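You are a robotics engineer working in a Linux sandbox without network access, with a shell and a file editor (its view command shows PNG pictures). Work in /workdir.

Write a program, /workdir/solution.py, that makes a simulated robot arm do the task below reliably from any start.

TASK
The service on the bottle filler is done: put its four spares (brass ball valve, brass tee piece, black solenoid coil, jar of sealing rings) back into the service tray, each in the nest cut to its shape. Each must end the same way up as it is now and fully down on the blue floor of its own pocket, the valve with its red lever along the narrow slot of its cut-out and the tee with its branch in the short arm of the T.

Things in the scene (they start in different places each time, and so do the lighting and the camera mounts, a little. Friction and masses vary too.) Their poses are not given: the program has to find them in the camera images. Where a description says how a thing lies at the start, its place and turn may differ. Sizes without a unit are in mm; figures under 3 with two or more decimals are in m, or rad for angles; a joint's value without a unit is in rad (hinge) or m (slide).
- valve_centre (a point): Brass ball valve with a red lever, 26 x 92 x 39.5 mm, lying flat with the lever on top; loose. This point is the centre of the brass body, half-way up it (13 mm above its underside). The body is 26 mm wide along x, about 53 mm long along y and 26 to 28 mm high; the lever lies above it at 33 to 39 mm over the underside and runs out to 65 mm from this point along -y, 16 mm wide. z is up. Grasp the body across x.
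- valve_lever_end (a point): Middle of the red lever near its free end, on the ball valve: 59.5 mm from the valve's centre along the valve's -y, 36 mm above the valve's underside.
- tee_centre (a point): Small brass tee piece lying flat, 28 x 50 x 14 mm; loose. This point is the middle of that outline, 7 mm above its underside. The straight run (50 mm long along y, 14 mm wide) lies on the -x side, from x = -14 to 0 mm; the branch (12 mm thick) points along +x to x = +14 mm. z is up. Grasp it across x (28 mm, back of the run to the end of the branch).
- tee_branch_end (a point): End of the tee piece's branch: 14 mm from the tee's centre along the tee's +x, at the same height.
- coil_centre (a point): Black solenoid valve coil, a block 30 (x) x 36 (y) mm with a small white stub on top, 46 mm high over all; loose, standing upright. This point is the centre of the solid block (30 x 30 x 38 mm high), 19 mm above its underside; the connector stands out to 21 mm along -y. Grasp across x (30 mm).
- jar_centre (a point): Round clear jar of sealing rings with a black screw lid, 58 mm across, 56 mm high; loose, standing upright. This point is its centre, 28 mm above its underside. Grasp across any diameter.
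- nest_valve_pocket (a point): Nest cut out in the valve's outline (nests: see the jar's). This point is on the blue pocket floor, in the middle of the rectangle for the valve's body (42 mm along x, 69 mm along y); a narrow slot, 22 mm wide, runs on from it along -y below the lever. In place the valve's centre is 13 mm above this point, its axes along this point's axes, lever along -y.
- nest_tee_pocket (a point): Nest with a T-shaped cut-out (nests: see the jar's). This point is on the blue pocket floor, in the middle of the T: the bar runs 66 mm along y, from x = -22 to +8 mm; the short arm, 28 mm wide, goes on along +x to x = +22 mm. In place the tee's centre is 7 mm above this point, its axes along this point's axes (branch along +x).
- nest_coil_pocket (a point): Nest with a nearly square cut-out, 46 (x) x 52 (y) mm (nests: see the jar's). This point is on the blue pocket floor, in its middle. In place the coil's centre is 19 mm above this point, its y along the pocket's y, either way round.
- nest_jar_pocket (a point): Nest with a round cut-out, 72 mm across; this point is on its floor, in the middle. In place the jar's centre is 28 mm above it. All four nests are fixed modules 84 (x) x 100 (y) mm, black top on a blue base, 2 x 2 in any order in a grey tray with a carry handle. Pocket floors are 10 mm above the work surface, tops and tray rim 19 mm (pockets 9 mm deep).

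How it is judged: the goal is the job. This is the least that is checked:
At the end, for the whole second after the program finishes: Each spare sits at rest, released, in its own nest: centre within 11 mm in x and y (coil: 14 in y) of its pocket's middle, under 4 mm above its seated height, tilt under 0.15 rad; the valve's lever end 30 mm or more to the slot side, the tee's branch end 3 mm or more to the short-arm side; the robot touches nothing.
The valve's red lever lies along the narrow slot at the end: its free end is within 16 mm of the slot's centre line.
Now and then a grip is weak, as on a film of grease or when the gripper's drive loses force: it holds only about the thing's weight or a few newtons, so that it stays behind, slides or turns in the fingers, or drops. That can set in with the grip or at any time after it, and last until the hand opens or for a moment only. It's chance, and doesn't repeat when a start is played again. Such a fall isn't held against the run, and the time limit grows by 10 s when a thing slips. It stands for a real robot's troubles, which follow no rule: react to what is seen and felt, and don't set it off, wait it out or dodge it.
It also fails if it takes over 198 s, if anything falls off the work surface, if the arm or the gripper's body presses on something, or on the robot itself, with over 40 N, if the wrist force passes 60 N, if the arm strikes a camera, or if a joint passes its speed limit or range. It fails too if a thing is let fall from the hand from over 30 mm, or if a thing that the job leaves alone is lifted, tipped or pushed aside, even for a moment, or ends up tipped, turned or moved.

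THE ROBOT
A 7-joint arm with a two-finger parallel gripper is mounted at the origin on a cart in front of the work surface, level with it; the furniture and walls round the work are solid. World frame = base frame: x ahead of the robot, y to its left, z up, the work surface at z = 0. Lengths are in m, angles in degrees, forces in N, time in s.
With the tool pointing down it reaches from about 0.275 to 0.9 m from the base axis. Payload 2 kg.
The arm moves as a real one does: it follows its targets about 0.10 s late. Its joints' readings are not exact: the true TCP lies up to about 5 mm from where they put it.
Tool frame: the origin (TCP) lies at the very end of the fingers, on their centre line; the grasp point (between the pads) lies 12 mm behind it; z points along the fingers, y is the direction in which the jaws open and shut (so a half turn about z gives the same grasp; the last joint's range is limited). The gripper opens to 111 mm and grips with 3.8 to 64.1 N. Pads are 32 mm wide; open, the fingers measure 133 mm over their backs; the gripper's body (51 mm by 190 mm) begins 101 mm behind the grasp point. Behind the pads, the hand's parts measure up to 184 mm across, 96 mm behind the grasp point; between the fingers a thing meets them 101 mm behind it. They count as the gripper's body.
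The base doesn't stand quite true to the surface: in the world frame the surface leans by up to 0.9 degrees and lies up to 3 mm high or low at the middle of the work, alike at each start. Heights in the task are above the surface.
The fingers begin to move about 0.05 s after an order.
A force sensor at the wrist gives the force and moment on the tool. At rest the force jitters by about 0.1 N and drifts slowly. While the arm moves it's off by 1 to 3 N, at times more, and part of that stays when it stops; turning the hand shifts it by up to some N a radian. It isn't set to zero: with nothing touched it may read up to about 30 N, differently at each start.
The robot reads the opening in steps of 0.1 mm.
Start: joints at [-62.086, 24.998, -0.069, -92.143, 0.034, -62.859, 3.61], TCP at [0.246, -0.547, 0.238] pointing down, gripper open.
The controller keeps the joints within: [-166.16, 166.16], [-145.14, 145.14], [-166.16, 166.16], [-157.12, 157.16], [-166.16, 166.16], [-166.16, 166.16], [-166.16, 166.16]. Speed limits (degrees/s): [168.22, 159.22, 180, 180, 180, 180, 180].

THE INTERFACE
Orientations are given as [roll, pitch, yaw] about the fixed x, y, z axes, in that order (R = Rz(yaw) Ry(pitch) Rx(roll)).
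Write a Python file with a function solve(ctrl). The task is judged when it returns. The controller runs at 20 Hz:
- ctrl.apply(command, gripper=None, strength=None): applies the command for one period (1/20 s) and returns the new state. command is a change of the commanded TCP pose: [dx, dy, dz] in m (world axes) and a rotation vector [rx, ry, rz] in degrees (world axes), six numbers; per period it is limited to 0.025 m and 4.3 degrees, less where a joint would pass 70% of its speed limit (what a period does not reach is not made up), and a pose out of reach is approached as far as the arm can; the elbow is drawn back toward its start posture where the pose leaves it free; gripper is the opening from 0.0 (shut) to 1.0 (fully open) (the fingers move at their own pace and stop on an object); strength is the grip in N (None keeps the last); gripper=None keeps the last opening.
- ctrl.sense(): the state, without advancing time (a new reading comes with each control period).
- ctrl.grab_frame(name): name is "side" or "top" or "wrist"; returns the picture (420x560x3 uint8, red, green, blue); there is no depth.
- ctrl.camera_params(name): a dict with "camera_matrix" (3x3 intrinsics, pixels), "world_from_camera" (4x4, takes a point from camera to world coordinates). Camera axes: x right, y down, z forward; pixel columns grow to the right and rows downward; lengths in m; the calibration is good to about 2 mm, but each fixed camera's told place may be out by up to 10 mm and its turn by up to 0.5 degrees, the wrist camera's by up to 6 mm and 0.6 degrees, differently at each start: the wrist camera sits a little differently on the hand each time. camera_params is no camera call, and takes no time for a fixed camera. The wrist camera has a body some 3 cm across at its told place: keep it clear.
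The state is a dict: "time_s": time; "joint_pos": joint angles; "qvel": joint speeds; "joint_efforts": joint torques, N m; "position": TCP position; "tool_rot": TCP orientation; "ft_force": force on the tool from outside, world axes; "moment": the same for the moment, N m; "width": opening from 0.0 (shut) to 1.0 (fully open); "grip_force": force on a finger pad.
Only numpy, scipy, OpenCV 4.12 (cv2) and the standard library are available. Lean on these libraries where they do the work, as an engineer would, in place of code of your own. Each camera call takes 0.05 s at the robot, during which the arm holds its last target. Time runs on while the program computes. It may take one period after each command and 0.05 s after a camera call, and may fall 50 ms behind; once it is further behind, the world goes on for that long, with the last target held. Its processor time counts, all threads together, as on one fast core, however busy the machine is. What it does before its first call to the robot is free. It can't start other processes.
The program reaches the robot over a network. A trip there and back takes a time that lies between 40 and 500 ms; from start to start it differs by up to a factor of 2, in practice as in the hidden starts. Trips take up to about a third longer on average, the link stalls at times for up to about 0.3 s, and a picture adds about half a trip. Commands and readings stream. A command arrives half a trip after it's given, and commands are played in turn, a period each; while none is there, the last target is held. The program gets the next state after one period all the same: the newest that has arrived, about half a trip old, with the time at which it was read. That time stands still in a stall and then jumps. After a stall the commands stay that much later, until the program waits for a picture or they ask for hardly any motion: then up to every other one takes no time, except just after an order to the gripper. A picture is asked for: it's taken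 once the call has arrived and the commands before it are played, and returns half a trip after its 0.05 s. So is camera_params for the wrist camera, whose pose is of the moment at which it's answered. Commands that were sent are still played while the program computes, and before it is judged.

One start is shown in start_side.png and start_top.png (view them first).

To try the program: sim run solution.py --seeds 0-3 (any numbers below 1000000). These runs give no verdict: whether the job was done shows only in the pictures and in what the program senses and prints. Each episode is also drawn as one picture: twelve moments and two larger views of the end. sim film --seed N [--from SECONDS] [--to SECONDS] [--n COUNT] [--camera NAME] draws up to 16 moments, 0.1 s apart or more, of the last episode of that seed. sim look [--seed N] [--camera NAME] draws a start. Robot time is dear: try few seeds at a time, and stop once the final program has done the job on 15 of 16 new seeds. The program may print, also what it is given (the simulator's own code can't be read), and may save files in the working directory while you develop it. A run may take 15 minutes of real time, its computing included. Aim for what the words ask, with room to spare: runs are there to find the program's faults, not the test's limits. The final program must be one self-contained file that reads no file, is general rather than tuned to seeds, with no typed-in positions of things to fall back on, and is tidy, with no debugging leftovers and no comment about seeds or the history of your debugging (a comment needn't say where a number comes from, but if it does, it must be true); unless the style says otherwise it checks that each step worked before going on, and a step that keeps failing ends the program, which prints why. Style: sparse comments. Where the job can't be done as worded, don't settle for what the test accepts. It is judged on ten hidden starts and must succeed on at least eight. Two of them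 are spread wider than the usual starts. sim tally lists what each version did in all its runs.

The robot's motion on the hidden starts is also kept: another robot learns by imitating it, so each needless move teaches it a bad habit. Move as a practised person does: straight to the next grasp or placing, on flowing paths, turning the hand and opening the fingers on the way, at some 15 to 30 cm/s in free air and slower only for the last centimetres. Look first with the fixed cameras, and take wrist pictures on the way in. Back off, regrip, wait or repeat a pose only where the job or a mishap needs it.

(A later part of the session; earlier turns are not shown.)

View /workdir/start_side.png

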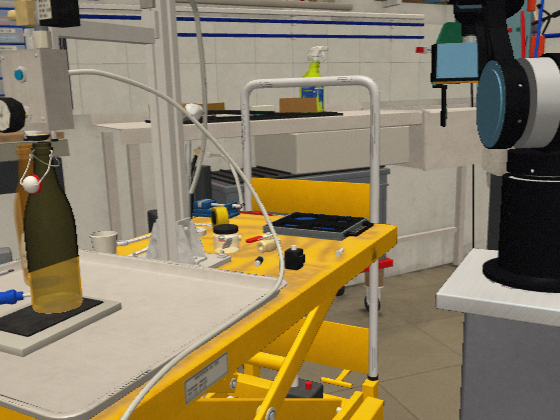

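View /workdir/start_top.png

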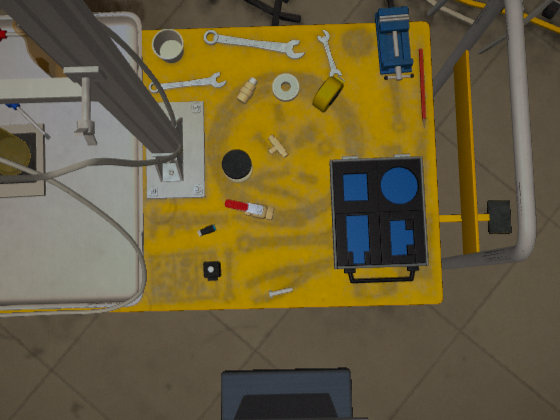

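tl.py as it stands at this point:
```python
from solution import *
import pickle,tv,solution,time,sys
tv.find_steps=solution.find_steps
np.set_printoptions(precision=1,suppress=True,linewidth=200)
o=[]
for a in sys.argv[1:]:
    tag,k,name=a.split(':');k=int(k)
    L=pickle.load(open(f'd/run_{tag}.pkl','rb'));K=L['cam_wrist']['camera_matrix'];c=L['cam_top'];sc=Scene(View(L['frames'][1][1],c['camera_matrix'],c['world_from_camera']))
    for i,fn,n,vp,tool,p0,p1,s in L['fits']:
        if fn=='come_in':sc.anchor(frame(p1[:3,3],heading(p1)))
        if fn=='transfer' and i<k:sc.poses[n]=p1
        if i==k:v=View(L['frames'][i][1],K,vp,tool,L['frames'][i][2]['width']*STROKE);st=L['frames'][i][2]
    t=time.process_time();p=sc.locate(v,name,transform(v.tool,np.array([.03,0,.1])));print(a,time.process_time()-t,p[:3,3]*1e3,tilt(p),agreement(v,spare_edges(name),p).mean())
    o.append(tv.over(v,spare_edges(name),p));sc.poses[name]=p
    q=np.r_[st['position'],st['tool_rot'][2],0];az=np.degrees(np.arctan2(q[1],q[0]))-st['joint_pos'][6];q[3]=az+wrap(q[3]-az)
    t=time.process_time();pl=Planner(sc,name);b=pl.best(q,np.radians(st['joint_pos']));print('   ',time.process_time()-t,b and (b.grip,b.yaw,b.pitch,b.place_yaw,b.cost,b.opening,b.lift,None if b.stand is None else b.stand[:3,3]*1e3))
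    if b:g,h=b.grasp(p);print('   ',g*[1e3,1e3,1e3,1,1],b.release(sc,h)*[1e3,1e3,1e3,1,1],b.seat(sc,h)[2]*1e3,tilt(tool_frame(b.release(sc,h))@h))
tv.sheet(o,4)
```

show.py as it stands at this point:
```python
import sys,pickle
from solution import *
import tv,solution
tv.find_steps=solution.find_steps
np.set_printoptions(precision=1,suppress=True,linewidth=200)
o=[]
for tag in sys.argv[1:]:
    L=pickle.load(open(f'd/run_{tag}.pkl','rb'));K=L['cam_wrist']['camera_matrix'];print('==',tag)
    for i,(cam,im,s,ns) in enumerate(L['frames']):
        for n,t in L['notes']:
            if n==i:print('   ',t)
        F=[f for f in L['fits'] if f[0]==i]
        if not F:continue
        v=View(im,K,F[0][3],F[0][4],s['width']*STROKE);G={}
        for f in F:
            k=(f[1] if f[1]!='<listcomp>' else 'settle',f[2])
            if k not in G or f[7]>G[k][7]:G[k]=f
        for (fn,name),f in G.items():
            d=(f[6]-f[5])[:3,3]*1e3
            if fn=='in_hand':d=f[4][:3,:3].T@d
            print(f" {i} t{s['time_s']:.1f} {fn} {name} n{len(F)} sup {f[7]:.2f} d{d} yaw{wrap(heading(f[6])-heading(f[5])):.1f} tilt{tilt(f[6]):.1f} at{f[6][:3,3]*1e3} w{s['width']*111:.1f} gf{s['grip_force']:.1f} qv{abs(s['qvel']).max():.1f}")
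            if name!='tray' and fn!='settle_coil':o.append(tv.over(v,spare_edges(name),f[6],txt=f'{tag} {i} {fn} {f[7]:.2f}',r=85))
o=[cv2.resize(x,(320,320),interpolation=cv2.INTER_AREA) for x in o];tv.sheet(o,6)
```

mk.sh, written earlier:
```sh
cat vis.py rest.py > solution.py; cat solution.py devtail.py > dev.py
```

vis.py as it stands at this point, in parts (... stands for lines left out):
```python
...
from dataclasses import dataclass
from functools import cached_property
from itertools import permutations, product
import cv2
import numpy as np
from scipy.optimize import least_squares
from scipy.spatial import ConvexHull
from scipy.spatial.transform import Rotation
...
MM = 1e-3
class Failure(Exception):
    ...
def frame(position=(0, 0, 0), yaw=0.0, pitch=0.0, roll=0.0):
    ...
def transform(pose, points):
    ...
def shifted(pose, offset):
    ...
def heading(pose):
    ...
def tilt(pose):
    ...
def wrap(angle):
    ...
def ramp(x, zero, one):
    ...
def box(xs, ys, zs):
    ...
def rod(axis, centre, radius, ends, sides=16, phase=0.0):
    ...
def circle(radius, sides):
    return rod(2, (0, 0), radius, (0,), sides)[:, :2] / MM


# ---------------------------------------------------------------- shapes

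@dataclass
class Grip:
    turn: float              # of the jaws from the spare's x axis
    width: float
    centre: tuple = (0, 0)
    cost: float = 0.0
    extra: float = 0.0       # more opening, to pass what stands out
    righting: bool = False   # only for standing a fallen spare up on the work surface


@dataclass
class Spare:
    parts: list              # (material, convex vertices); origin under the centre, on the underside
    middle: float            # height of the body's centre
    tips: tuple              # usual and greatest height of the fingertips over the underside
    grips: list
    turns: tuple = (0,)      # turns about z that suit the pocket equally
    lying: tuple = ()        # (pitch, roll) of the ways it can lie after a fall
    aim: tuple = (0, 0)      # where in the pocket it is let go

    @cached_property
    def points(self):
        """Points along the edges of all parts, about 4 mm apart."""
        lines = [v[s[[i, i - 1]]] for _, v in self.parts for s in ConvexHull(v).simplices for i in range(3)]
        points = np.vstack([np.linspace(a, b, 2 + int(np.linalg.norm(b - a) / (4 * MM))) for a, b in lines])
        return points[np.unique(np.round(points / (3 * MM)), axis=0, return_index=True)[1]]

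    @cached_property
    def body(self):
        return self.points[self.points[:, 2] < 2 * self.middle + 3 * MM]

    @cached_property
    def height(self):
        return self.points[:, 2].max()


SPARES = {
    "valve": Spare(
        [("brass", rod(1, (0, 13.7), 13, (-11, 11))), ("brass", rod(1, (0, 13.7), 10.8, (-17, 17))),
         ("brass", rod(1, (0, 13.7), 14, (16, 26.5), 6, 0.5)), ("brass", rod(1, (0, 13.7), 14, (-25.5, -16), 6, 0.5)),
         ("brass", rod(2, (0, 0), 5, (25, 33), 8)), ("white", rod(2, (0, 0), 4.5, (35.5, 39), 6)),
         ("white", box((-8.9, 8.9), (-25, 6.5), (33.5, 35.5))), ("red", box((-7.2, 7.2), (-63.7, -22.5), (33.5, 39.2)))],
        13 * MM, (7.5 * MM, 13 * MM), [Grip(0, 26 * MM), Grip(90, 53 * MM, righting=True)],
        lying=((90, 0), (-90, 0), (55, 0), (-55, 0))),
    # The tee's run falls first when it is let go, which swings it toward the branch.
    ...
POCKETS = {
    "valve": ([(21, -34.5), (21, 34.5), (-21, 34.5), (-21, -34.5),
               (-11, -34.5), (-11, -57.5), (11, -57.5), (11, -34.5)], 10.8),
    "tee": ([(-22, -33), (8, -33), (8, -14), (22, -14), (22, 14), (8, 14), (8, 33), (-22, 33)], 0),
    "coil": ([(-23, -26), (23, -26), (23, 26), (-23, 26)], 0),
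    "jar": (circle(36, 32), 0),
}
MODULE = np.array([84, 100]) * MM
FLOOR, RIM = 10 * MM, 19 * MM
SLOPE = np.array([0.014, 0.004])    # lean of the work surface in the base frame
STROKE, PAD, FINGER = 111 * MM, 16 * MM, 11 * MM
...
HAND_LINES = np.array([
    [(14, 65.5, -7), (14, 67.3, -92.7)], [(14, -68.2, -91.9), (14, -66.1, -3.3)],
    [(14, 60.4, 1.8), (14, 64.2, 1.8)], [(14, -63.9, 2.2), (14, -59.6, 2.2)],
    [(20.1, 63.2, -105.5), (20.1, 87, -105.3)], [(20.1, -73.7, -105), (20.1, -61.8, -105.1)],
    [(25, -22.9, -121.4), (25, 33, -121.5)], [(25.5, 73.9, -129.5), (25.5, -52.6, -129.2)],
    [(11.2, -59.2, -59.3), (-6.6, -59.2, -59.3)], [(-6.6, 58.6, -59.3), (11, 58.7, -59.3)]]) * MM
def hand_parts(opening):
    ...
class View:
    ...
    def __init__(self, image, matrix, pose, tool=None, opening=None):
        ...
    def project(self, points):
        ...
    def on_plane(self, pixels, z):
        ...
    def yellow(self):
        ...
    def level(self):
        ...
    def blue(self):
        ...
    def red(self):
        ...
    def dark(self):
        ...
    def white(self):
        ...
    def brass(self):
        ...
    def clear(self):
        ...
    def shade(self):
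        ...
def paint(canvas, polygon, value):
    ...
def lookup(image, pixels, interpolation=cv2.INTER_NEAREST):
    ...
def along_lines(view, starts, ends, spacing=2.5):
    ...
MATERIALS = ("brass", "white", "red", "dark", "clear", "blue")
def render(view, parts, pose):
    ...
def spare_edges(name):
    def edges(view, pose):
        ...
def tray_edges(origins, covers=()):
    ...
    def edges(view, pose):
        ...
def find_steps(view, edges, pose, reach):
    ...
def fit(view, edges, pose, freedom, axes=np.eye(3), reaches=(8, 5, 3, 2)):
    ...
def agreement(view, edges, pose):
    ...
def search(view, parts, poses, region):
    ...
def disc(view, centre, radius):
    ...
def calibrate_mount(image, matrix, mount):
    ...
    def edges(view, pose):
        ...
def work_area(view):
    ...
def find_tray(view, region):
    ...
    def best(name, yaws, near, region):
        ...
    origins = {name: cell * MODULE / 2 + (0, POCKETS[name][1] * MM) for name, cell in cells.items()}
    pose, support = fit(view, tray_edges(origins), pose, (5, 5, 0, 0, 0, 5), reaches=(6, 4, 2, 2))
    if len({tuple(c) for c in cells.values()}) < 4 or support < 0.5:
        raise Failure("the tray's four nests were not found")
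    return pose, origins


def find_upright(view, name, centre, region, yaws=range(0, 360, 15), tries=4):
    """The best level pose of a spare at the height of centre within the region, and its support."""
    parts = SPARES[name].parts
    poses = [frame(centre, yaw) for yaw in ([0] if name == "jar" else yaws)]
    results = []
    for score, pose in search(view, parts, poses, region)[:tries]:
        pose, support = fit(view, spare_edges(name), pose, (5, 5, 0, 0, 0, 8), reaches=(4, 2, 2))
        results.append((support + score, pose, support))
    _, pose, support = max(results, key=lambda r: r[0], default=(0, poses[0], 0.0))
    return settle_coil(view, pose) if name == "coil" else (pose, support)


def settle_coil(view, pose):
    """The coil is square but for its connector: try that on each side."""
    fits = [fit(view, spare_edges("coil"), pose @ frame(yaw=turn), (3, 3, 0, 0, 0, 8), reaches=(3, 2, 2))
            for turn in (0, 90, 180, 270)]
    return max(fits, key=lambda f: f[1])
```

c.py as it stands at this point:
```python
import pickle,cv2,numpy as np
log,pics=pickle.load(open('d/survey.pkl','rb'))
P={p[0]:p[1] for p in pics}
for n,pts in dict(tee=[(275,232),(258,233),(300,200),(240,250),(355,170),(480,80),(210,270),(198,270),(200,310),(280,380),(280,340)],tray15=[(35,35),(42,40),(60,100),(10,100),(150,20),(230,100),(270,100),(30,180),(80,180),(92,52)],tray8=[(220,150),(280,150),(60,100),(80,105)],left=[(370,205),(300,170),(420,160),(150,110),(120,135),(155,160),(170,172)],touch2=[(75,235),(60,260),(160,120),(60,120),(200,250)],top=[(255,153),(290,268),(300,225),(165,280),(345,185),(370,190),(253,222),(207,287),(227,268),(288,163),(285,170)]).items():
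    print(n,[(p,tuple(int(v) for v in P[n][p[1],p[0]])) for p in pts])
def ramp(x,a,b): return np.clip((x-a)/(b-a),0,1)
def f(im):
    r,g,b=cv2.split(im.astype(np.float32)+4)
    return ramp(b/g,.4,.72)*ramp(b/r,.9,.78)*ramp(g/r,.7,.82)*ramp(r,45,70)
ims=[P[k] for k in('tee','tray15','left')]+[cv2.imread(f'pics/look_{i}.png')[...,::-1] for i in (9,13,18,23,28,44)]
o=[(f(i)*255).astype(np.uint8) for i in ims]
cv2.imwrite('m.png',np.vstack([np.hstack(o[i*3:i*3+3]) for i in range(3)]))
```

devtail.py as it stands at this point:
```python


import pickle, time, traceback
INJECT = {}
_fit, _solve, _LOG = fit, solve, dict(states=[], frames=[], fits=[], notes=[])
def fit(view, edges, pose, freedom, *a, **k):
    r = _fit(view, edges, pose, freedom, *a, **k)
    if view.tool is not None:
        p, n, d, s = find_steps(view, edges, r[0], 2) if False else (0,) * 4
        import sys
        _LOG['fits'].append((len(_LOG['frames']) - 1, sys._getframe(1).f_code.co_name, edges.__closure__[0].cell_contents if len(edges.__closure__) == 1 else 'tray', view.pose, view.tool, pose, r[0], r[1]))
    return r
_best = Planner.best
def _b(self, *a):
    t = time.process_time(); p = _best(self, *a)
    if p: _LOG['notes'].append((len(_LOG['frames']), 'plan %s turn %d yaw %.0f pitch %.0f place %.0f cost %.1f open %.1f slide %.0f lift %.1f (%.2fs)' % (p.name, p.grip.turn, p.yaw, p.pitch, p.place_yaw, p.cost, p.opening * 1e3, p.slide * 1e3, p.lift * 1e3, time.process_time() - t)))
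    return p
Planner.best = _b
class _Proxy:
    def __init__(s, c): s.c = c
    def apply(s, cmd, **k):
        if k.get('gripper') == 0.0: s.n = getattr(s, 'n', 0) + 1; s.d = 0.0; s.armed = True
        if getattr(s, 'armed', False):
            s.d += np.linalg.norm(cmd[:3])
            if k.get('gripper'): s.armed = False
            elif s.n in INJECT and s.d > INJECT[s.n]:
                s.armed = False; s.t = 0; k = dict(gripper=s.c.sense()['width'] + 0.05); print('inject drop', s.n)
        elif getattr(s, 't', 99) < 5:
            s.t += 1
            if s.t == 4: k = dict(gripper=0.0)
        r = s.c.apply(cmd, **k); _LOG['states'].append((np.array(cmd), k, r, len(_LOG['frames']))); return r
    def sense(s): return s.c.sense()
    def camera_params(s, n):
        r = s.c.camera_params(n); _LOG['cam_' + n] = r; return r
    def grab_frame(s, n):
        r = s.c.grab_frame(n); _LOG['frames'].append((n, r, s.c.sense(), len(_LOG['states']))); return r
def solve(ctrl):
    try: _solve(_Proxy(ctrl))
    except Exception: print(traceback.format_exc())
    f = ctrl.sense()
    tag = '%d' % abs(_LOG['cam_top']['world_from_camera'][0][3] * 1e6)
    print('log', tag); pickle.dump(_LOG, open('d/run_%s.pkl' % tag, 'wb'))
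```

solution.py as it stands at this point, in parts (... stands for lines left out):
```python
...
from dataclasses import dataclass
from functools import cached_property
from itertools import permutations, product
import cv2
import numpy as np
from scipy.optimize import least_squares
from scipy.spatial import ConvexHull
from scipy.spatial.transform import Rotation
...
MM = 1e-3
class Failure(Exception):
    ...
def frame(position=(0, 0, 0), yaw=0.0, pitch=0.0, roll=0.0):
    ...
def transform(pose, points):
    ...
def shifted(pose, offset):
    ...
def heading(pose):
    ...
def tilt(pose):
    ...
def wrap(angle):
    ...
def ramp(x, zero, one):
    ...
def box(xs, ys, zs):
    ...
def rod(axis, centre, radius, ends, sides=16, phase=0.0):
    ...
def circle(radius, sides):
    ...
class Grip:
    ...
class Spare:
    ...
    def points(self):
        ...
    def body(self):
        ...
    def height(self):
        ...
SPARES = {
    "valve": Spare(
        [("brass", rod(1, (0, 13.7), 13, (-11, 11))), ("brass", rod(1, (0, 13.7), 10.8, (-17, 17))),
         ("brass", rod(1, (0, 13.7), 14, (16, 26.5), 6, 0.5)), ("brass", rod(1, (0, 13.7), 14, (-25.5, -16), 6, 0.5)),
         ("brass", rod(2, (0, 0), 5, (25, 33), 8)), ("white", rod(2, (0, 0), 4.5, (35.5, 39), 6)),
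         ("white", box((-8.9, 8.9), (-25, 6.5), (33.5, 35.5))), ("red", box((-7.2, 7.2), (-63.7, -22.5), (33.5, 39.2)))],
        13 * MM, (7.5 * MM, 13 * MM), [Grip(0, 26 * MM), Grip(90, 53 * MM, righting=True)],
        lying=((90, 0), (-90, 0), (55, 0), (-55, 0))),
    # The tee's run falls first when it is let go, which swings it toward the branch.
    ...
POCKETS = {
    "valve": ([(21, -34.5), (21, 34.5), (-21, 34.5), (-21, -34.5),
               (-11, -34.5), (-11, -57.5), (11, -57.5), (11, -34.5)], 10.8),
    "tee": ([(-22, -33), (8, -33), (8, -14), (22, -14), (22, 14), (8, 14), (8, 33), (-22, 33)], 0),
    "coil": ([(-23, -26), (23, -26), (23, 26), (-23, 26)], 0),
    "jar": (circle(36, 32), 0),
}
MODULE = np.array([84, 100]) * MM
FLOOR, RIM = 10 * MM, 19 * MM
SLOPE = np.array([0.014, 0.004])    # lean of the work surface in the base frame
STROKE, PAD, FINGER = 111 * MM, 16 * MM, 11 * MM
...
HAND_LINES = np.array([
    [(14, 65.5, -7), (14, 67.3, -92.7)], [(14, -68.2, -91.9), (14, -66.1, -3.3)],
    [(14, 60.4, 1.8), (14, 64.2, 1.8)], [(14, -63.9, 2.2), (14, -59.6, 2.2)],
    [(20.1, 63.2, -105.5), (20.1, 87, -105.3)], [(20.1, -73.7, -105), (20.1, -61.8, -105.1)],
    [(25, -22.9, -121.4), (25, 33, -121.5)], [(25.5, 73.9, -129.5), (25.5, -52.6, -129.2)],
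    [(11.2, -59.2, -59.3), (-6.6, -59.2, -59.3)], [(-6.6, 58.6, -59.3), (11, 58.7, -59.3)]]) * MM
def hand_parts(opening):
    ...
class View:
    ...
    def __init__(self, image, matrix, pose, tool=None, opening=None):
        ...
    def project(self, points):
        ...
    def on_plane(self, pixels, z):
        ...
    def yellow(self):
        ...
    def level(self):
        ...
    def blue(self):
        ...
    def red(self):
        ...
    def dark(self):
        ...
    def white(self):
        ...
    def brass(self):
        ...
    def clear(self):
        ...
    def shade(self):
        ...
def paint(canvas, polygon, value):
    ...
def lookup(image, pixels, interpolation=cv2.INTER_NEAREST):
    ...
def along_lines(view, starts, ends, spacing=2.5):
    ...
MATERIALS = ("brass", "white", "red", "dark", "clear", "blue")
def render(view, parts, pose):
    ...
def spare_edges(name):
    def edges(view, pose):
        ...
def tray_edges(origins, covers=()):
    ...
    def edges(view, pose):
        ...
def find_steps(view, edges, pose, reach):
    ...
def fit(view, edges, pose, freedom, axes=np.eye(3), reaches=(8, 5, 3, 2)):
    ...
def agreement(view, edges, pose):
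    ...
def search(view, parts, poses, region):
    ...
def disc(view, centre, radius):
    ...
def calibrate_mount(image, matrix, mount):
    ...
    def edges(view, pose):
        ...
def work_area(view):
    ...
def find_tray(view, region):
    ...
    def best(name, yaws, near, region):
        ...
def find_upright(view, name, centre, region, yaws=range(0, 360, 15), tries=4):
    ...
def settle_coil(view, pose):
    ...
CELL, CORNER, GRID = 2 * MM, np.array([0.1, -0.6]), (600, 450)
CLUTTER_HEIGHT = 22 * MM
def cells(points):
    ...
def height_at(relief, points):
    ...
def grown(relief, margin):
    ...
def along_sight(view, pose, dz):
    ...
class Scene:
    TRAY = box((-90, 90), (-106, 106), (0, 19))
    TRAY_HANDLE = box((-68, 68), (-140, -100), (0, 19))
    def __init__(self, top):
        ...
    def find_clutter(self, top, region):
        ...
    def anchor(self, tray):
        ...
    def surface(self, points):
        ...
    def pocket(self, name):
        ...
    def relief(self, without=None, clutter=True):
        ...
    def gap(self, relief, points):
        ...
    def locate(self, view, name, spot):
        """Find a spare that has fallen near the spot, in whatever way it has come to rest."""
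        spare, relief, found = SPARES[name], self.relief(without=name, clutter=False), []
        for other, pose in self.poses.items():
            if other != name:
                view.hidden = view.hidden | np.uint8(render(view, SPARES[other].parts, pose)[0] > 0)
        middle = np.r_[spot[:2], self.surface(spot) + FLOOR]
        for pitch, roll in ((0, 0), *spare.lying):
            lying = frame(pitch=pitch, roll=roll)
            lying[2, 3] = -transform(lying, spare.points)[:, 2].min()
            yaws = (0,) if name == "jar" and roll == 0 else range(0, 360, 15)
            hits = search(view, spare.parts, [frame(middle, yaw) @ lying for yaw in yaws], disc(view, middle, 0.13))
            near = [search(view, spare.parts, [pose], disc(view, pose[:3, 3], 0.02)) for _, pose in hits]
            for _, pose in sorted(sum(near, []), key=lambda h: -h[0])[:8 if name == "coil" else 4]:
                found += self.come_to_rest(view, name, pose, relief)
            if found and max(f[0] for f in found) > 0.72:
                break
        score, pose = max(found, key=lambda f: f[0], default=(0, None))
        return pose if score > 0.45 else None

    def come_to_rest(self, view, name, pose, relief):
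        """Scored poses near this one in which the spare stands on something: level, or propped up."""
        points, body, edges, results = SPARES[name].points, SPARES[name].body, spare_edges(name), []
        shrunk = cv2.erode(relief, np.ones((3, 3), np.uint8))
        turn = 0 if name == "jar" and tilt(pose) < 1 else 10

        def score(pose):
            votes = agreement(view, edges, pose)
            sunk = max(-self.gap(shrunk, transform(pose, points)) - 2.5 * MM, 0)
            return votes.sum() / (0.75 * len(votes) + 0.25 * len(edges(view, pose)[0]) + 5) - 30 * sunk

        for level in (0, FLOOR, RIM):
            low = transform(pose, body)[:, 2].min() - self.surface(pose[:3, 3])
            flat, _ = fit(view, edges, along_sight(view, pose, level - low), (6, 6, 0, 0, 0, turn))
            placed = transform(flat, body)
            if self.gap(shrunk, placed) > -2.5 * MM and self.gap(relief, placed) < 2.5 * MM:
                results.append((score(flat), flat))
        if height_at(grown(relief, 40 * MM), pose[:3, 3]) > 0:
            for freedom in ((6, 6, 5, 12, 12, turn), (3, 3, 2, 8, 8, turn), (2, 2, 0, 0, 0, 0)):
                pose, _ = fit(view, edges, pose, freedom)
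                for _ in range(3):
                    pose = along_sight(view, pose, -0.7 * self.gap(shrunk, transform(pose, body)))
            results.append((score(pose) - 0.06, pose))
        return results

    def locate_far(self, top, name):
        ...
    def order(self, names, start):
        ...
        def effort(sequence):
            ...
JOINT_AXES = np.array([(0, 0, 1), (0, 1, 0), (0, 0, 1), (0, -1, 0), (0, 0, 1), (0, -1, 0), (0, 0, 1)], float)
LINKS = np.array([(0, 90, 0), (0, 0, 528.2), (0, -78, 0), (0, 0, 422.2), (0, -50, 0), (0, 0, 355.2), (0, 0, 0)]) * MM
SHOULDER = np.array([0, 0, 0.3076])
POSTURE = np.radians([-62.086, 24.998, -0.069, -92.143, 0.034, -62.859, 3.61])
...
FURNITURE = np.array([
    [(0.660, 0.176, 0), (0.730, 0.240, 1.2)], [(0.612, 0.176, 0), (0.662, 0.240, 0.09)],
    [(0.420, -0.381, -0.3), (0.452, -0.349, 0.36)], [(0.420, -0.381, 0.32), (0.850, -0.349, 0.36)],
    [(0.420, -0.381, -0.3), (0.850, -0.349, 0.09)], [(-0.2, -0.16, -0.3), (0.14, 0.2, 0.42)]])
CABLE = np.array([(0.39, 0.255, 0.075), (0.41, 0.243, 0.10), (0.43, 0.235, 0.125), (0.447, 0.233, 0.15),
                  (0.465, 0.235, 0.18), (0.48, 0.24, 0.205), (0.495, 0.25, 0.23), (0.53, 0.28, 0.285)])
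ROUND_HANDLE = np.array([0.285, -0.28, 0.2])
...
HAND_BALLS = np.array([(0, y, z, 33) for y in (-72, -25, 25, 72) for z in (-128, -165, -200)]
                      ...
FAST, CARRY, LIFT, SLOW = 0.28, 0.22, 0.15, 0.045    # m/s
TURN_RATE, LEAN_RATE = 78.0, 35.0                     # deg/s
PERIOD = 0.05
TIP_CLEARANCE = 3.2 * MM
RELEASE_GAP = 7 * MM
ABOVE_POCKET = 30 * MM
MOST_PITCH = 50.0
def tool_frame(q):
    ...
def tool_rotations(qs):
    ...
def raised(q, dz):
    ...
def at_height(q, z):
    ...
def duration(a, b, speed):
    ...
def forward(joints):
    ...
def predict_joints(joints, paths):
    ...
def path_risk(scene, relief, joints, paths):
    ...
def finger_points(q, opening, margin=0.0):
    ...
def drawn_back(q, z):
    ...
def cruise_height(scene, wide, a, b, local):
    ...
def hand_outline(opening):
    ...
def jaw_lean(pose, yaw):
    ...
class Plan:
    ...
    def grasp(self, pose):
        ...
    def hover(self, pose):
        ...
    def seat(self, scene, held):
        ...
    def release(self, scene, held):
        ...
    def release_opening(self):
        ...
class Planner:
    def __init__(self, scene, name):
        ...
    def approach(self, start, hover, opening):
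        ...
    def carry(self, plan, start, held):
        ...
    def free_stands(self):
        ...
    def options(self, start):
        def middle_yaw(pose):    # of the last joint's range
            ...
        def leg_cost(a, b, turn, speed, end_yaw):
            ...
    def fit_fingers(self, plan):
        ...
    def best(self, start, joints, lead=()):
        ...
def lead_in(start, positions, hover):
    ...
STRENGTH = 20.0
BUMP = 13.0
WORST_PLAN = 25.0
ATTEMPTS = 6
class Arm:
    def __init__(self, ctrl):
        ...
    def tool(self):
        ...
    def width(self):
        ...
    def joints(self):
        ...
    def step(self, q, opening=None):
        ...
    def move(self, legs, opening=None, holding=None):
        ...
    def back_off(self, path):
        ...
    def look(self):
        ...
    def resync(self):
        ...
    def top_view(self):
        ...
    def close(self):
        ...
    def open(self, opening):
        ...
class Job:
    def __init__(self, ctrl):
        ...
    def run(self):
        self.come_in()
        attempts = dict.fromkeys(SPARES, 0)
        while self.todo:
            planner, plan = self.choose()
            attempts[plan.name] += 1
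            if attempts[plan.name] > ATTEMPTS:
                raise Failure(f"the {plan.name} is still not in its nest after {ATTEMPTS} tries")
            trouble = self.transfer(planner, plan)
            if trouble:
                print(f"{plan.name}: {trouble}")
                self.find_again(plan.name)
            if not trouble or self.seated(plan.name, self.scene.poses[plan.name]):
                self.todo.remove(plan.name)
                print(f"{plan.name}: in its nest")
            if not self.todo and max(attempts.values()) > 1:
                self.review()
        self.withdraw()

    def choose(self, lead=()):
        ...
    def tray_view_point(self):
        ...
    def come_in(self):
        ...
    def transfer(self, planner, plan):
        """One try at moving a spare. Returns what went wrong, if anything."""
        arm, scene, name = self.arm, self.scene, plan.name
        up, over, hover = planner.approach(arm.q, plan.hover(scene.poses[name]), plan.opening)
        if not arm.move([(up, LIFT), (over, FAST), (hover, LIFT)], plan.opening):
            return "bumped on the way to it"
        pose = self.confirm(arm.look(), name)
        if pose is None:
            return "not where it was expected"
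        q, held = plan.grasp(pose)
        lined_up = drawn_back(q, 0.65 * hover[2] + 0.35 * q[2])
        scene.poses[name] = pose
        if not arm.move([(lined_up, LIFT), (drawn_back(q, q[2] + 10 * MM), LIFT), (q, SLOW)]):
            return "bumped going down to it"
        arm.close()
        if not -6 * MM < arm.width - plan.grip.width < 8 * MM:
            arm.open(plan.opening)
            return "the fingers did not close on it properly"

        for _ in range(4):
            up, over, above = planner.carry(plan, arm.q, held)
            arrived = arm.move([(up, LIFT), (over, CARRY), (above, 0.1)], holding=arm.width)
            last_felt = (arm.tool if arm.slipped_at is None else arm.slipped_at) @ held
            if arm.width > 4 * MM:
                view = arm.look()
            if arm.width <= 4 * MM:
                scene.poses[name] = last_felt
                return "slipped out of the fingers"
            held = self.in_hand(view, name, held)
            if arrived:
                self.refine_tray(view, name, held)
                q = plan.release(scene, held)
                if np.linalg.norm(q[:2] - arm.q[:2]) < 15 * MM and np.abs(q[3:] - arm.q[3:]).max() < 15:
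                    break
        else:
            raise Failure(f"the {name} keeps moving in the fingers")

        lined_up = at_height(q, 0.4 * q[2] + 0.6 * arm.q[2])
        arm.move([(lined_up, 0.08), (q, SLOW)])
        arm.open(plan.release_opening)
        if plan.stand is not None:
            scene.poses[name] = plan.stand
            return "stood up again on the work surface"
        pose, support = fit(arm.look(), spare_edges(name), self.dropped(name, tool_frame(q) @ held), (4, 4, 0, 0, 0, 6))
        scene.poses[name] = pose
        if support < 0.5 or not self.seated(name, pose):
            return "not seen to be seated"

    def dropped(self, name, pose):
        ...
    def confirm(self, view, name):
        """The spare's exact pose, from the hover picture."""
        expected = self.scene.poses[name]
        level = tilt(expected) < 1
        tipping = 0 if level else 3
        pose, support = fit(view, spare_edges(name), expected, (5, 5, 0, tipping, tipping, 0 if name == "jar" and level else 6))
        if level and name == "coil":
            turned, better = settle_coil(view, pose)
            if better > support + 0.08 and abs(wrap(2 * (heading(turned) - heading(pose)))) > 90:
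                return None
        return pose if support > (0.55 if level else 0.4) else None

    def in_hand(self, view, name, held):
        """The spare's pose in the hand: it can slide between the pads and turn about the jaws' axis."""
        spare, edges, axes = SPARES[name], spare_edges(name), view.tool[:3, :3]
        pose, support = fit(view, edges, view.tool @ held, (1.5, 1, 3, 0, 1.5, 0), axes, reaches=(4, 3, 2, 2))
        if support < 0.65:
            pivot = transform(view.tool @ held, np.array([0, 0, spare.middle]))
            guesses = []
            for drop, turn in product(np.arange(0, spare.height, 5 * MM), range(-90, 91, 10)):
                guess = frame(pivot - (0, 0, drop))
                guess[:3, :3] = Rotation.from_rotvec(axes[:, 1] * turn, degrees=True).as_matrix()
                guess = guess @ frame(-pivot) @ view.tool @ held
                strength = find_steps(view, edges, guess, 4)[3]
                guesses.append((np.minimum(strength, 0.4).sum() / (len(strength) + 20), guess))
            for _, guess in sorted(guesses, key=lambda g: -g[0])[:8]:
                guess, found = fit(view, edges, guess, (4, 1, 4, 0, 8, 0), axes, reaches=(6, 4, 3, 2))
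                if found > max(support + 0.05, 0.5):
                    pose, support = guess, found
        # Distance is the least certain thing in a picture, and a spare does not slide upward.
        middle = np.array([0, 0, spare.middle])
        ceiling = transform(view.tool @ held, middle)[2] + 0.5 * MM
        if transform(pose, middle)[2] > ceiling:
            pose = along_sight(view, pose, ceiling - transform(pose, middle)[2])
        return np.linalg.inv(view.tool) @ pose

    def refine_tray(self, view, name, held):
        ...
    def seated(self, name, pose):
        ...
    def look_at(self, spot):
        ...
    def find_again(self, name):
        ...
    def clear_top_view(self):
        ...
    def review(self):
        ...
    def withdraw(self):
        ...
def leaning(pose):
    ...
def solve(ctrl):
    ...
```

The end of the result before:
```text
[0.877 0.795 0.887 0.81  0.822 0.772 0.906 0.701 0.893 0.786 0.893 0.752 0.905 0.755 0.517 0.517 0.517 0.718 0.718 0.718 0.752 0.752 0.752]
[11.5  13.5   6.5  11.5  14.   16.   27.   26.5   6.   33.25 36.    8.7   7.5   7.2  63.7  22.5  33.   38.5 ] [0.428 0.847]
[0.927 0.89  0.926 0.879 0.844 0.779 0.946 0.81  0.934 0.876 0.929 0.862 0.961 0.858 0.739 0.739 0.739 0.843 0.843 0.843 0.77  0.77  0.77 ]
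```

```bash
cd /workdir; python3 - <<'E'
s=open('vis.py').read()
a=s.index('        [("brass", rod(1, (0, 13.7)');b=s.index('        13 * MM, (7.5')
s=s[:a]+'''        [("brass", np.vstack([rod(1, (0, 12.3), 13.3, (-6.5, 6.5)), rod(1, (0, 12.3), 11.5, (-15.5, 15.5))])),
         ("brass", rod(1, (0, 12.3), 14, (16, 27), 6, 0.5)), ("brass", rod(1, (0, 12.3), 14, (-26.5, -16), 6, 0.5)),
         ("brass", rod(2, (0, 0), 6, (25, 33.5), 8)), ("white", rod(2, (0, 0), 4.5, (36.5, 39.5), 6)),
         ("white", box((-8.7, 8.7), (-25, 7.5), (33.7, 36.5))), ("red", box((-7.2, 7.2), (-63.7, -22.5), (33.5, 39)))],
'''+s[b:]
open('vis.py','w').write(s)
s=open('rest.py').read()
s=s.replace("if found and max(f[0] for f in found) > 0.72:","if pitch == roll == 0 and found and max(f[0] for f in found) > 0.7:").replace("return pose if score > 0.45 else None","return pose if score > 0.42 else None")
open('rest.py','w').write(s)
E
sh mk.sh; python3 tl.py 369469:17:valve 369469:19:valve 363567:18:valve 386096:24:coil 386096:26:coil 386096:18:valve 386096:12:tee 386096:5:jar; cat > tc.py <<'E'
from solution import *
import pickle
log,pics=pickle.load(open('d/survey.pkl','rb'));P={p[0]:p for p in pics}
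for i in [*range(1,7),*range(9,45)]:
    im=cv2.imread(f'pics/look_{i}.png');top=View(im[...,::-1],P['top'][2]['camera_matrix'],P['top'][2]['world_from_camera']);reg=work_area(top)
    q,s=find_upright(top,'coil',top.on_plane(np.argwhere(reg).mean(0)[::-1],0)[0],reg)
    r=search(top,SPARES['coil'].parts,[frame(q[:3,3],y) for y in range(0,360,5)],disc(top,q[:3,3],.01))
    print(i,round(heading(q)),round(s,2),[round(heading(x[1])) for x in r[:4]],end=' | ')
E
python3 tc.py
```

View /workdir/m.png

```text
369469:17:valve 2.9032761209999998 [593.6 -62.   11.4] 55.00000000000001 0.7061759127812682
    0.9452548900000002 (Grip(turn=90, width=0.053, centre=(0, 0), cost=0.0, extra=0.0, righting=True), np.float64(-137.06051503918343), np.float64(7.105427357601002e-15), np.float64(-90.0), np.float64(8.392587351243852), 0.068, np.float64(0.0), array([472.8,  95.2,   3.4]))
    [ 591.5  -63.9   15.8 -137.1    0. ] [472.8  97.9  18.8 -90.  -50. ] 10.122198136772266 4.999999999999992
369469:19:valve 2.7954229059999998 [593.5 -61.6  11.3] 55.000000000000036 0.7145764961505572
    0.8996171989999997 (Grip(turn=90, width=0.053, centre=(0, 0), cost=0.0, extra=0.0, righting=True), np.float64(-136.53776623128977), np.float64(2.1316282072803006e-14), np.float64(-90.00000000000003), np.float64(6.538475902453558), 0.059, np.float64(0.0), array([472.8,  95.2,   3.4]))
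    [ 591.4  -63.5   15.8 -136.5    0. ] [472.8  97.9  18.8 -90.  -50. ] 10.122198136772433 5.000000000000064
363567:18:valve 3.0667054900000004 [ 526.9 -132.4   38.4] 97.03917283712636 0.8201356490727623
    0.12511312500000038 (Grip(turn=90, width=0.053, centre=(0, 0), cost=0.0, extra=0.0, righting=True), np.float64(66.60843194284718), np.float64(-22.03931129405541), np.float64(87.09953078597823), np.float64(3.0601960845810794), 0.068, np.float64(0.0), array([506.6, -52.9,   4.1]))
    [ 523.  -141.5   34.8   66.6  -22. ] [506.6 -53.9  19.6  90.   50. ] 14.599086735723535 25.000000000000018
386096:24:coil 3.012161838000001 [610.7 -29.2  20.2] 89.99999999999999 0.9248844327320708
    0.04751007400000162 (Grip(turn=90, width=0.03, centre=(0, 0), cost=5.0, extra=0.008, righting=False), np.float64(-104.32747732285486), np.float64(34.99999999999999), np.float64(-96.55367580769018), np.float64(10.224707894127745), 0.053, np.float64(0.000754518541287537), None)
    [ 606.4  -46.    18.5 -104.3   35. ] [ 526.  -215.3   38.3  -96.6  -50. ] 32.178025777767544 5.000000000000138
386096:26:coil 3.5544295780000006 [608.4 -27.7  19.5] 89.99999999999999 0.9805336510727531
    0.07778790900000132 (Grip(turn=0, width=0.03, centre=(0, 0), cost=0.0, extra=0.0, righting=False), np.float64(-103.88332513607065), np.float64(34.99999999999999), np.float64(-186.55367580769018), np.float64(6.050102668039624), 0.045, np.float64(0.0013303226104173223), None)
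    [ 604.3  -44.5   18.4 -103.9   35. ] [ 525.2 -213.7   38.3 -186.6  -50. ] 32.17591696344108 5.000000000000138
386096:18:valve 0.7390439230000005 [540.9 -33.3   6.5] 0.0 0.7544310947204431
    0.0491017869999979 (Grip(turn=0, width=0.026000000000000002, centre=(0, 0), cost=0.0, extra=0.0, righting=False), np.float64(74.41980815682143), np.float64(0.0), np.float64(-6.553675807690155), np.float64(2.4427682690623187), 0.041, np.float64(0.0), None)
    [540.9 -33.3  14.   74.4   0. ] [ 645.8 -143.    28.    -6.6   -0. ] 25.007675660192 0.0
386096:12:tee 0.4388021160000015 [532.2   9.6   4.5] 1.2074182697257333e-06 0.9726299896397792
    0.08092004300000255 (Grip(turn=0, width=0.028, centre=(0, 0), cost=0.0, extra=0.0, righting=False), np.float64(-129.7759662834667), np.float64(0.0), np.float64(-6.5536758076901265), np.float64(4.975657018555108), 0.037000000000000005, np.float64(0.0), None)
    [ 532.2    9.6   10.  -129.8    0. ] [ 535.9 -128.8   26.5   -6.6   -0. ] 19.5171963519921 0.0
386096:5:jar 0.08007423200000119 [489.  157.8   4.8] 0.0 0.9344596981809133
    0.06614153700000003 (Grip(turn=45, width=0.057, centre=(0, 0), cost=0.0, extra=0.0, righting=False), np.float64(-45.0), np.float64(0.0), np.float64(-21.553675807690183), np.float64(2.473726853403659), 0.07200000000000001, np.float64(0.0), None)
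    [489.  157.8  26.8 -45.    0. ] [ 625.5 -225.2   39.2  -21.6   -0. ] 37.194368380948504 0.0
1 129 0.95 [135, 130, 125, 140] | 2 -37 1.0 [-40, -35, -30, -50] | 3 -179 0.98 [180, -175, 175, 160] | 4 45 1.0 [35, 45, 40, 50] | 5 10 0.95 [5, 15, 0, 20] | 6 -112 0.99 [-105, -110, -120, -100] | 9 92 1.0 [95, 90, 70, 105] | 10 76 0.99 [85, 80, 75, 65] | 11 111 0.63 [95, 100, 90, 105] | 12 22 0.96 [20, 25, 45, 40] | 13 130 0.94 [125, 145, 130, 120] | 14 -80 1.0 [-80, -75, -85, -65] | 15 22 0.99 [25, 35, 10, 15] | 16 166 0.95 [170, 160, 145, 165] | 17 37 1.0 [40, 35, 45, 30] | 18 32 1.0 [40, 30, 35, 20] | 19 36 0.99 [45, 40, 30, 35] | 20 81 1.0 [90, 85, 80, 70] | 21 41 1.0 [40, 35, 30, 55] | 22 -53 1.0 [-50, -60, -40, -45] | 23 124 0.97 [125, 115, 120, 130] | 24 74 0.98 [70, 90, 80, 85] | 25 82 1.0 [80, 70, 75, 90] | 26 -68 1.0 [-65, -70, -45, -60] | 27 102 0.97 [105, 100, 110, 125] | 28 -25 1.0 [-30, -20, -45, -35] | 29 127 0.97 [135, 115, 125, 130] | 30 -106 1.0 [-110, -90, -105, -100] | 31 -11 1.0 [-10, -15, -5, 0] | 32 164 0.99 [155, 170, 175, 160] | 33 -168 0.99 [-175, -170, -160, 180] | 34 -105 1.0 [-95, -100, -105, -120] | 35 63 0.95 [70, 65, 60, 55] | 36 73 0.97 [75, 70, 80, 65] | 37 -169 0.97 [180, -160, -170, -165] | 38 -47 1.0 [-40, -50, -45, -55] | 39 -139 1.0 [-135, -155, -145, -140] | 40 40 0.96 [40, 45, 35, 25] | 41 8 1.0 [10, 0, 15, 20] | 42 -89 1.0 [-95, -90, -85, -100] | 43 -160 1.0 [-170, -155, -145, -165] | 44 -172 1.0 [-175, -165, -170, 180] |
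```

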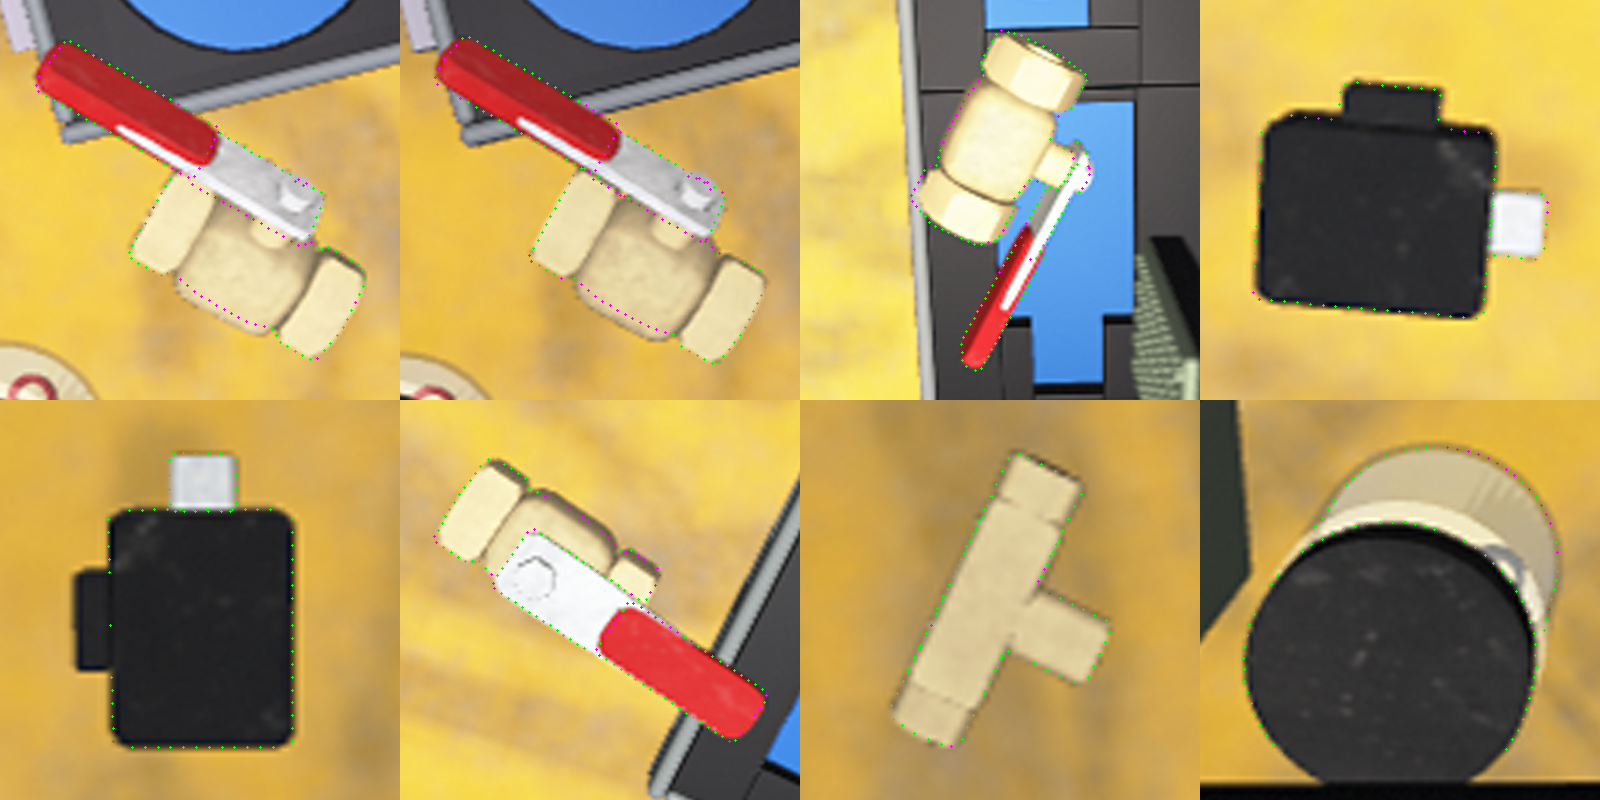

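```bash
cd /workdir; python3 - <<'E'
def rep(a,b):
    global s
    assert a in s,a
    s=s.replace(a,b)
s=open('vis.py').read()
a=s.index("def find_upright");b=s.index("def settle_coil")
s=s[:a]+'''def find_upright(view, name, centre, region):
    """The best level pose of a spare at the height of centre within the region, and its support."""
    poses = [frame(centre, yaw) for yaw in range(0, 360, {"jar": 360, "coil": 10}.get(name, 15))]
    results = []
    for score, pose in search(view, SPARES[name].parts, poses, region)[:6]:
        pose, support = fit(view, spare_edges(name), pose, (5, 5, 0, 0, 0, 12), reaches=(4, 3, 2, 2))
        results.append((support + score, pose, support))
    _, pose, support = max(results, key=lambda r: r[0], default=(0, poses[0], 0.0))
    return settle_coil(view, pose) if name == "coil" else (pose, support)


'''+s[b:]
rep("    return max(fits, key=lambda f: f[1])","    return max(fits, key=lambda f: agreement(view, spare_edges(\"coil\"), f[0]).sum() * f[1])")
open('vis.py','w').write(s)
s=open('rest.py').read()
rep("(0.75 * len(votes) + 0.25 * len(edges(view, pose)[0]) + 5) - 30 * sunk","(len(votes) + unseen * (len(edges(view, pose)[0]) - len(votes)) + 5) - 30 * sunk")
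rep('''        turn = 0 if name == "jar" and tilt(pose) < 1 else 10
''','''        turn = 0 if name == "jar" and tilt(pose) < 1 else 10
        at_tray = height_at(grown(relief, 40 * MM), pose[:3, 3]) > 0
        unseen = 0.3 if height_at(grown(relief, 10 * MM), pose[:3, 3]) > 0 else 0.8
''')
rep("        if height_at(grown(relief, 40 * MM), pose[:3, 3]) > 0:\n","        if at_tray:\n")
a=s.index("            trouble = self.transfer");b=s.index("            if not self.todo and max")
s=s[:a]+'''            trouble = self.transfer(planner, plan)
            if trouble:
                print(f"{plan.name}: {trouble}")
                self.find_again(plan.name)
            if self.seated(plan.name, self.scene.poses[plan.name]):
                self.todo.remove(plan.name)
                print(f"{plan.name}: in its nest")
'''+s[b:]
rep('''        q, held = plan.grasp(pose)
        lined_up''','''        q, held = plan.grasp(pose)
        scene.poses[name] = pose
        if abs(q[3] - plan.yaw) > 20 or np.linalg.norm(plan.hover(pose)[:2] - hover[:2]) > 15 * MM:
            return None    # seen well now, but it needs a new plan
        lined_up''')
rep('''0.35 * q[2])
        scene.poses[name] = pose
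''','''0.35 * q[2])
''')
a=s.index("        level = tilt(expected)");b=s.index("    def in_hand")
s=s[:a]+'''        if tilt(expected) > 1:
            pose, support = fit(view, spare_edges(name), expected, (5, 5, 0, 3, 3, 6))
            return pose if support > 0.4 else None
        pose, support = fit(view, spare_edges(name), expected, (5, 5, 0, 0, 0, 0 if name == "jar" else 6))
        if support < 0.6:
            pose, support = find_upright(view, name, expected[:3, 3], disc(view, expected[:3, 3], 0.03))
        elif name == "coil" and support < 0.9:
            pose, support = settle_coil(view, pose)
        return pose if support > 0.55 else None

'''+s[b:]
rep('''        """One try at moving a spare. Returns what went wrong, if anything."""''','''        """One try at moving a spare. If that leaves its whereabouts in doubt, returns why."""''')
open('rest.py','w').write(s)
E
sh mk.sh; python3 tc.py | tr '|' '\n' | awk '{d=($2-substr($4,2)+540)%360-180; if($3<0.92||d>12||d<-12)print}'; python3 tl.py 386096:24:coil 386096:26:coil | grep Grip | cut -c1-40; sed 's/^INJECT = {}/INJECT = {1:0.09,3:0.012,5:0.16,7:0.12}/' dev.py > inj.py;  sim run inj.py --seeds 6-8 | tee out.txt; python3 show.py $(awk '/ log /{print $2}' out.txt) | grep -v -e settle_coil -e refine_tray | cut -c1-130 > show.txt; grep -e == -e transfer -e come_to_rest -e "turn 90" -e "pitch [-2-5][0-9]" show.txt
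```

```text
 
    0.04123715699999986 (Grip(turn=90, w
    0.04149827800000061 (Grip(turn=90, w
seed 6: ran (110.16 s, 9.36 s of it while the program computed)
  peaks (forces smoothed over 0.04 s; joint_speed as a share of its limit): {'wrist_N': 18.21, 'joint_speed': 0.7}
  printed:
    inject drop 1
    tee: slipped out of the fingers
    tee: slipped out of the fingers
    inject drop 3
    tee: slipped out of the fingers
    tee: in its nest
    inject drop 5
    coil: slipped out of the fingers
    coil: in its nest
    inject drop 7
    valve: slipped out of the fingers
    valve: stood up again on the work surface
    valve: in its nest
    jar: slipped out of the fingers
    jar: in its nest
    log 369469
seed 7: ran (59.13 s, 13.73 s of it while the program computed)
  peaks (forces smoothed over 0.04 s; joint_speed as a share of its limit): {'wrist_N': 6.69, 'joint_speed': 0.27}
  printed:
    inject drop 1
    jar: slipped out of the fingers
    jar: the fingers did not close on it properly
    jar: not where it was expected
    jar: the fingers did not close on it properly
    jar: the fingers did not close on it properly
    jar: not where it was expected
    stopped: the jar is still not in its nest after 6 tries
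    log 386096
seed 8: ran (99.14 s, 10.79 s of it while the program computed)
  peaks (forces smoothed over 0.04 s; joint_speed as a share of its limit): {'wrist_N': 11.99, 'joint_speed': 0.69}
  printed:
    inject drop 1
    jar: in its nest
    coil: in its nest
    inject drop 3
    tee: slipped out of the fingers
    tee: in its nest
    inject drop 5
    valve: slipped out of the fingers
    valve: stood up again on the work surface
    inject drop 7
    valve: slipped out of the fingers
    valve: stood up again on the work surface
    valve: in its nest
    log 363567
seed 6 drawn, picture: /workdir/pics/film_16_6.png
seed 7 drawn, picture: /workdir/pics/film_16_7.png
seed 8 drawn, picture: /workdir/pics/film_16_8.png
3 run
== 369469
 5 t12.6 come_to_rest tee n12 sup 0.99 d[-0.8  0.6  0. ] yaw11.1 tilt0.0 at[486.1 -14.4   2.8] w111.0 gf0.0 qv0.3
 7 t19.2 come_to_rest tee n12 sup 0.99 d[ 0.4 -0.5  0. ] yaw10.1 tilt0.0 at[494.4 -24.3   2.9] w111.0 gf0.0 qv0.4
 10 t25.9 come_to_rest tee n12 sup 0.97 d[-0.1  0.1  0. ] yaw-5.0 tilt0.0 at[494.2 -23.9  12.8] w111.0 gf0.0 qv0.5
 13 t33.4 transfer tee n1 sup 0.99 d[0.1 0.2 0. ] yaw-0.7 tilt0.0 at[ 458.1 -229.3   11.8] w42.0 gf0.0 qv0.1
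 16 t42.2 come_to_rest coil n120 sup 0.85 d[9.7 2.1 0. ] yaw-15.3 tilt90.0 at[442.5  47.6  17.1] w111.0 gf0.0 qv0.5
    plan coil turn 90 yaw 90 pitch -45 place 87 cost 9.6 open 53.0 slide 0 lift 2.7 (0.04s)
 19 t56.5 transfer coil n1 sup 0.52 d[0.3 5.6 0. ] yaw-0.5 tilt0.0 at[ 463.3 -141.4   12.2] w52.0 gf0.0 qv0.3
    plan valve turn 0 yaw 5 pitch -15 place -183 cost 8.7 open 41.0 slide 0 lift 0.0 (0.10s)
 22 t66.3 come_to_rest valve n117 sup 0.87 d[ 0. -0. -0.] yaw-0.0 tilt90.2 at[606.4 -31.   18.1] w111.0 gf0.0 qv0.5
    plan valve turn 90 yaw -139 pitch 25 place -90 cost 5.2 open 68.0 slide 0 lift 0.0 (0.57s)
 25 t82.2 come_to_rest valve n12 sup 0.88 d[ 0.  -2.3  0. ] yaw8.1 tilt0.0 at[474.1 100.2   5. ] w111.0 gf0.0 qv0.5
 28 t92.2 transfer valve n1 sup 0.79 d[ 0.7 -0.1  0. ] yaw-0.5 tilt0.0 at[ 570.6 -236.1   13.3] w40.0 gf0.0 qv0.3
 30 t99.2 come_to_rest jar n3 sup 1.00 d[-1.2  2.3  0. ] yaw0.0 tilt0.0 at[631.1 -30.2   5. ] w111.0 gf0.0 qv0.3
 33 t106.3 transfer jar n1 sup 0.93 d[-1.  0.  0.] yaw0.8 tilt0.0 at[ 561.7 -151.3   13.6] w71.0 gf0.0 qv0.0
== 386096
 5 t13.3 come_to_rest jar n30 sup 0.93 d[-2.   0.6 -7.9] yaw0.9 tilt89.2 at[462.9 101.7  25.8] w111.0 gf0.0 qv0.2
    plan jar turn 0 yaw -46 pitch 35 place -149 cost 8.6 open 72.0 slide -6 lift 22.3 (1.59s)
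 7 t22.1 come_to_rest jar n30 sup 0.78 d[  1.8   0.7 -11.5] yaw104.5 tilt91.3 at[465.1 101.9  30.6] w111.0 gf0.0 qv0.3
    plan jar turn 0 yaw -48 pitch 40 place -127 cost 9.6 open 72.0 slide 0 lift 22.4 (1.56s)
 9 t29.1 come_to_rest jar n27 sup 0.83 d[  2.    1.2 -11. ] yaw-115.6 tilt91.4 at[465.6 101.5  31.1] w111.0 gf0.0 qv0.1
    plan jar turn 150 yaw -48 pitch 45 place -127 cost 10.1 open 72.0 slide 0 lift 23.2 (1.54s)
 11 t38.7 come_to_rest jar n30 sup 0.77 d[ -7.9  -5.6 -10.4] yaw132.6 tilt91.2 at[465.6 101.9  31.6] w111.0 gf0.0 qv0.2
    plan jar turn 0 yaw -47 pitch 45 place -127 cost 10.1 open 72.0 slide 0 lift 23.2 (1.77s)
 13 t48.4 come_to_rest jar n27 sup 0.75 d[ -7.3  -5.2 -10. ] yaw122.1 tilt91.7 at[465.6 101.9  32. ] w111.0 gf0.0 qv0.5
    plan jar turn 165 yaw -48 pitch 45 place -127 cost 10.1 open 72.0 slide 0 lift 23.2 (1.82s)
 15 t55.6 come_to_rest jar n30 sup 0.85 d[  1.6   0.8 -11.4] yaw-136.7 tilt91.4 at[465.5 101.9  30.7] w111.0 gf0.0 qv0.1
== 363567
 6 t14.3 transfer jar n1 sup 0.97 d[-1.4  2.   0. ] yaw-1.2 tilt0.0 at[ 594.9 -235.5   14.6] w71.0 gf0.0 qv0.1
 9 t24.2 transfer coil n1 sup 0.82 d[-1.2  1.7  0. ] yaw-0.5 tilt0.0 at[ 495.9 -246.5   13.1] w43.9 gf0.0 qv0.1
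 12 t31.7 come_to_rest tee n12 sup 0.99 d[-0.   0.6  0. ] yaw-6.3 tilt0.0 at[446.8  68.2   3.4] w110.9 gf0.0 qv0.2
 15 t39.1 transfer tee n1 sup 0.93 d[ 2.  -1.9  0. ] yaw-0.9 tilt0.0 at[ 588.9 -154.3   14.8] w42.0 gf0.0 qv0.4
 18 t47.1 come_to_rest valve n120 sup 0.65 d[-0.3 -0.1 -0.7] yaw0.1 tilt105.3 at[ 518.6 -142.9   38.1] w110.7 gf0.0 qv0.4
    plan valve turn 90 yaw 50 pitch -30 place 0 cost 4.2 open 68.0 slide 0 lift 0.2 (0.36s)
 21 t63.5 come_to_rest valve n12 sup 0.80 d[-1.5 -0.   0. ] yaw-8.4 tilt0.0 at[512.8 -47.8   5.9] w111.0 gf0.0 qv0.4
 24 t71.7 come_to_rest valve n120 sup 0.83 d[ 0.6 -1.6 -5.2] yaw-2.0 tilt84.5 at[ 495.6 -156.7   21.8] w109.4 gf0.0 qv0.2
    plan valve turn 90 yaw 88 pitch -19 place 90 cost 3.5 open 68.0 slide 0 lift 6.1 (0.12s)
 27 t87.3 come_to_rest valve n12 sup 0.85 d[0.6 2.7 0. ] yaw12.3 tilt0.0 at[503.  -45.3   5.7] w111.0 gf0.0 qv0.5
 30 t95.4 transfer valve n1 sup 0.84 d[-5.8  0.3  0. ] yaw-10.3 tilt0.0 at[ 492.5 -163.2   13.5] w40.0 gf0.0 qv0.2
```

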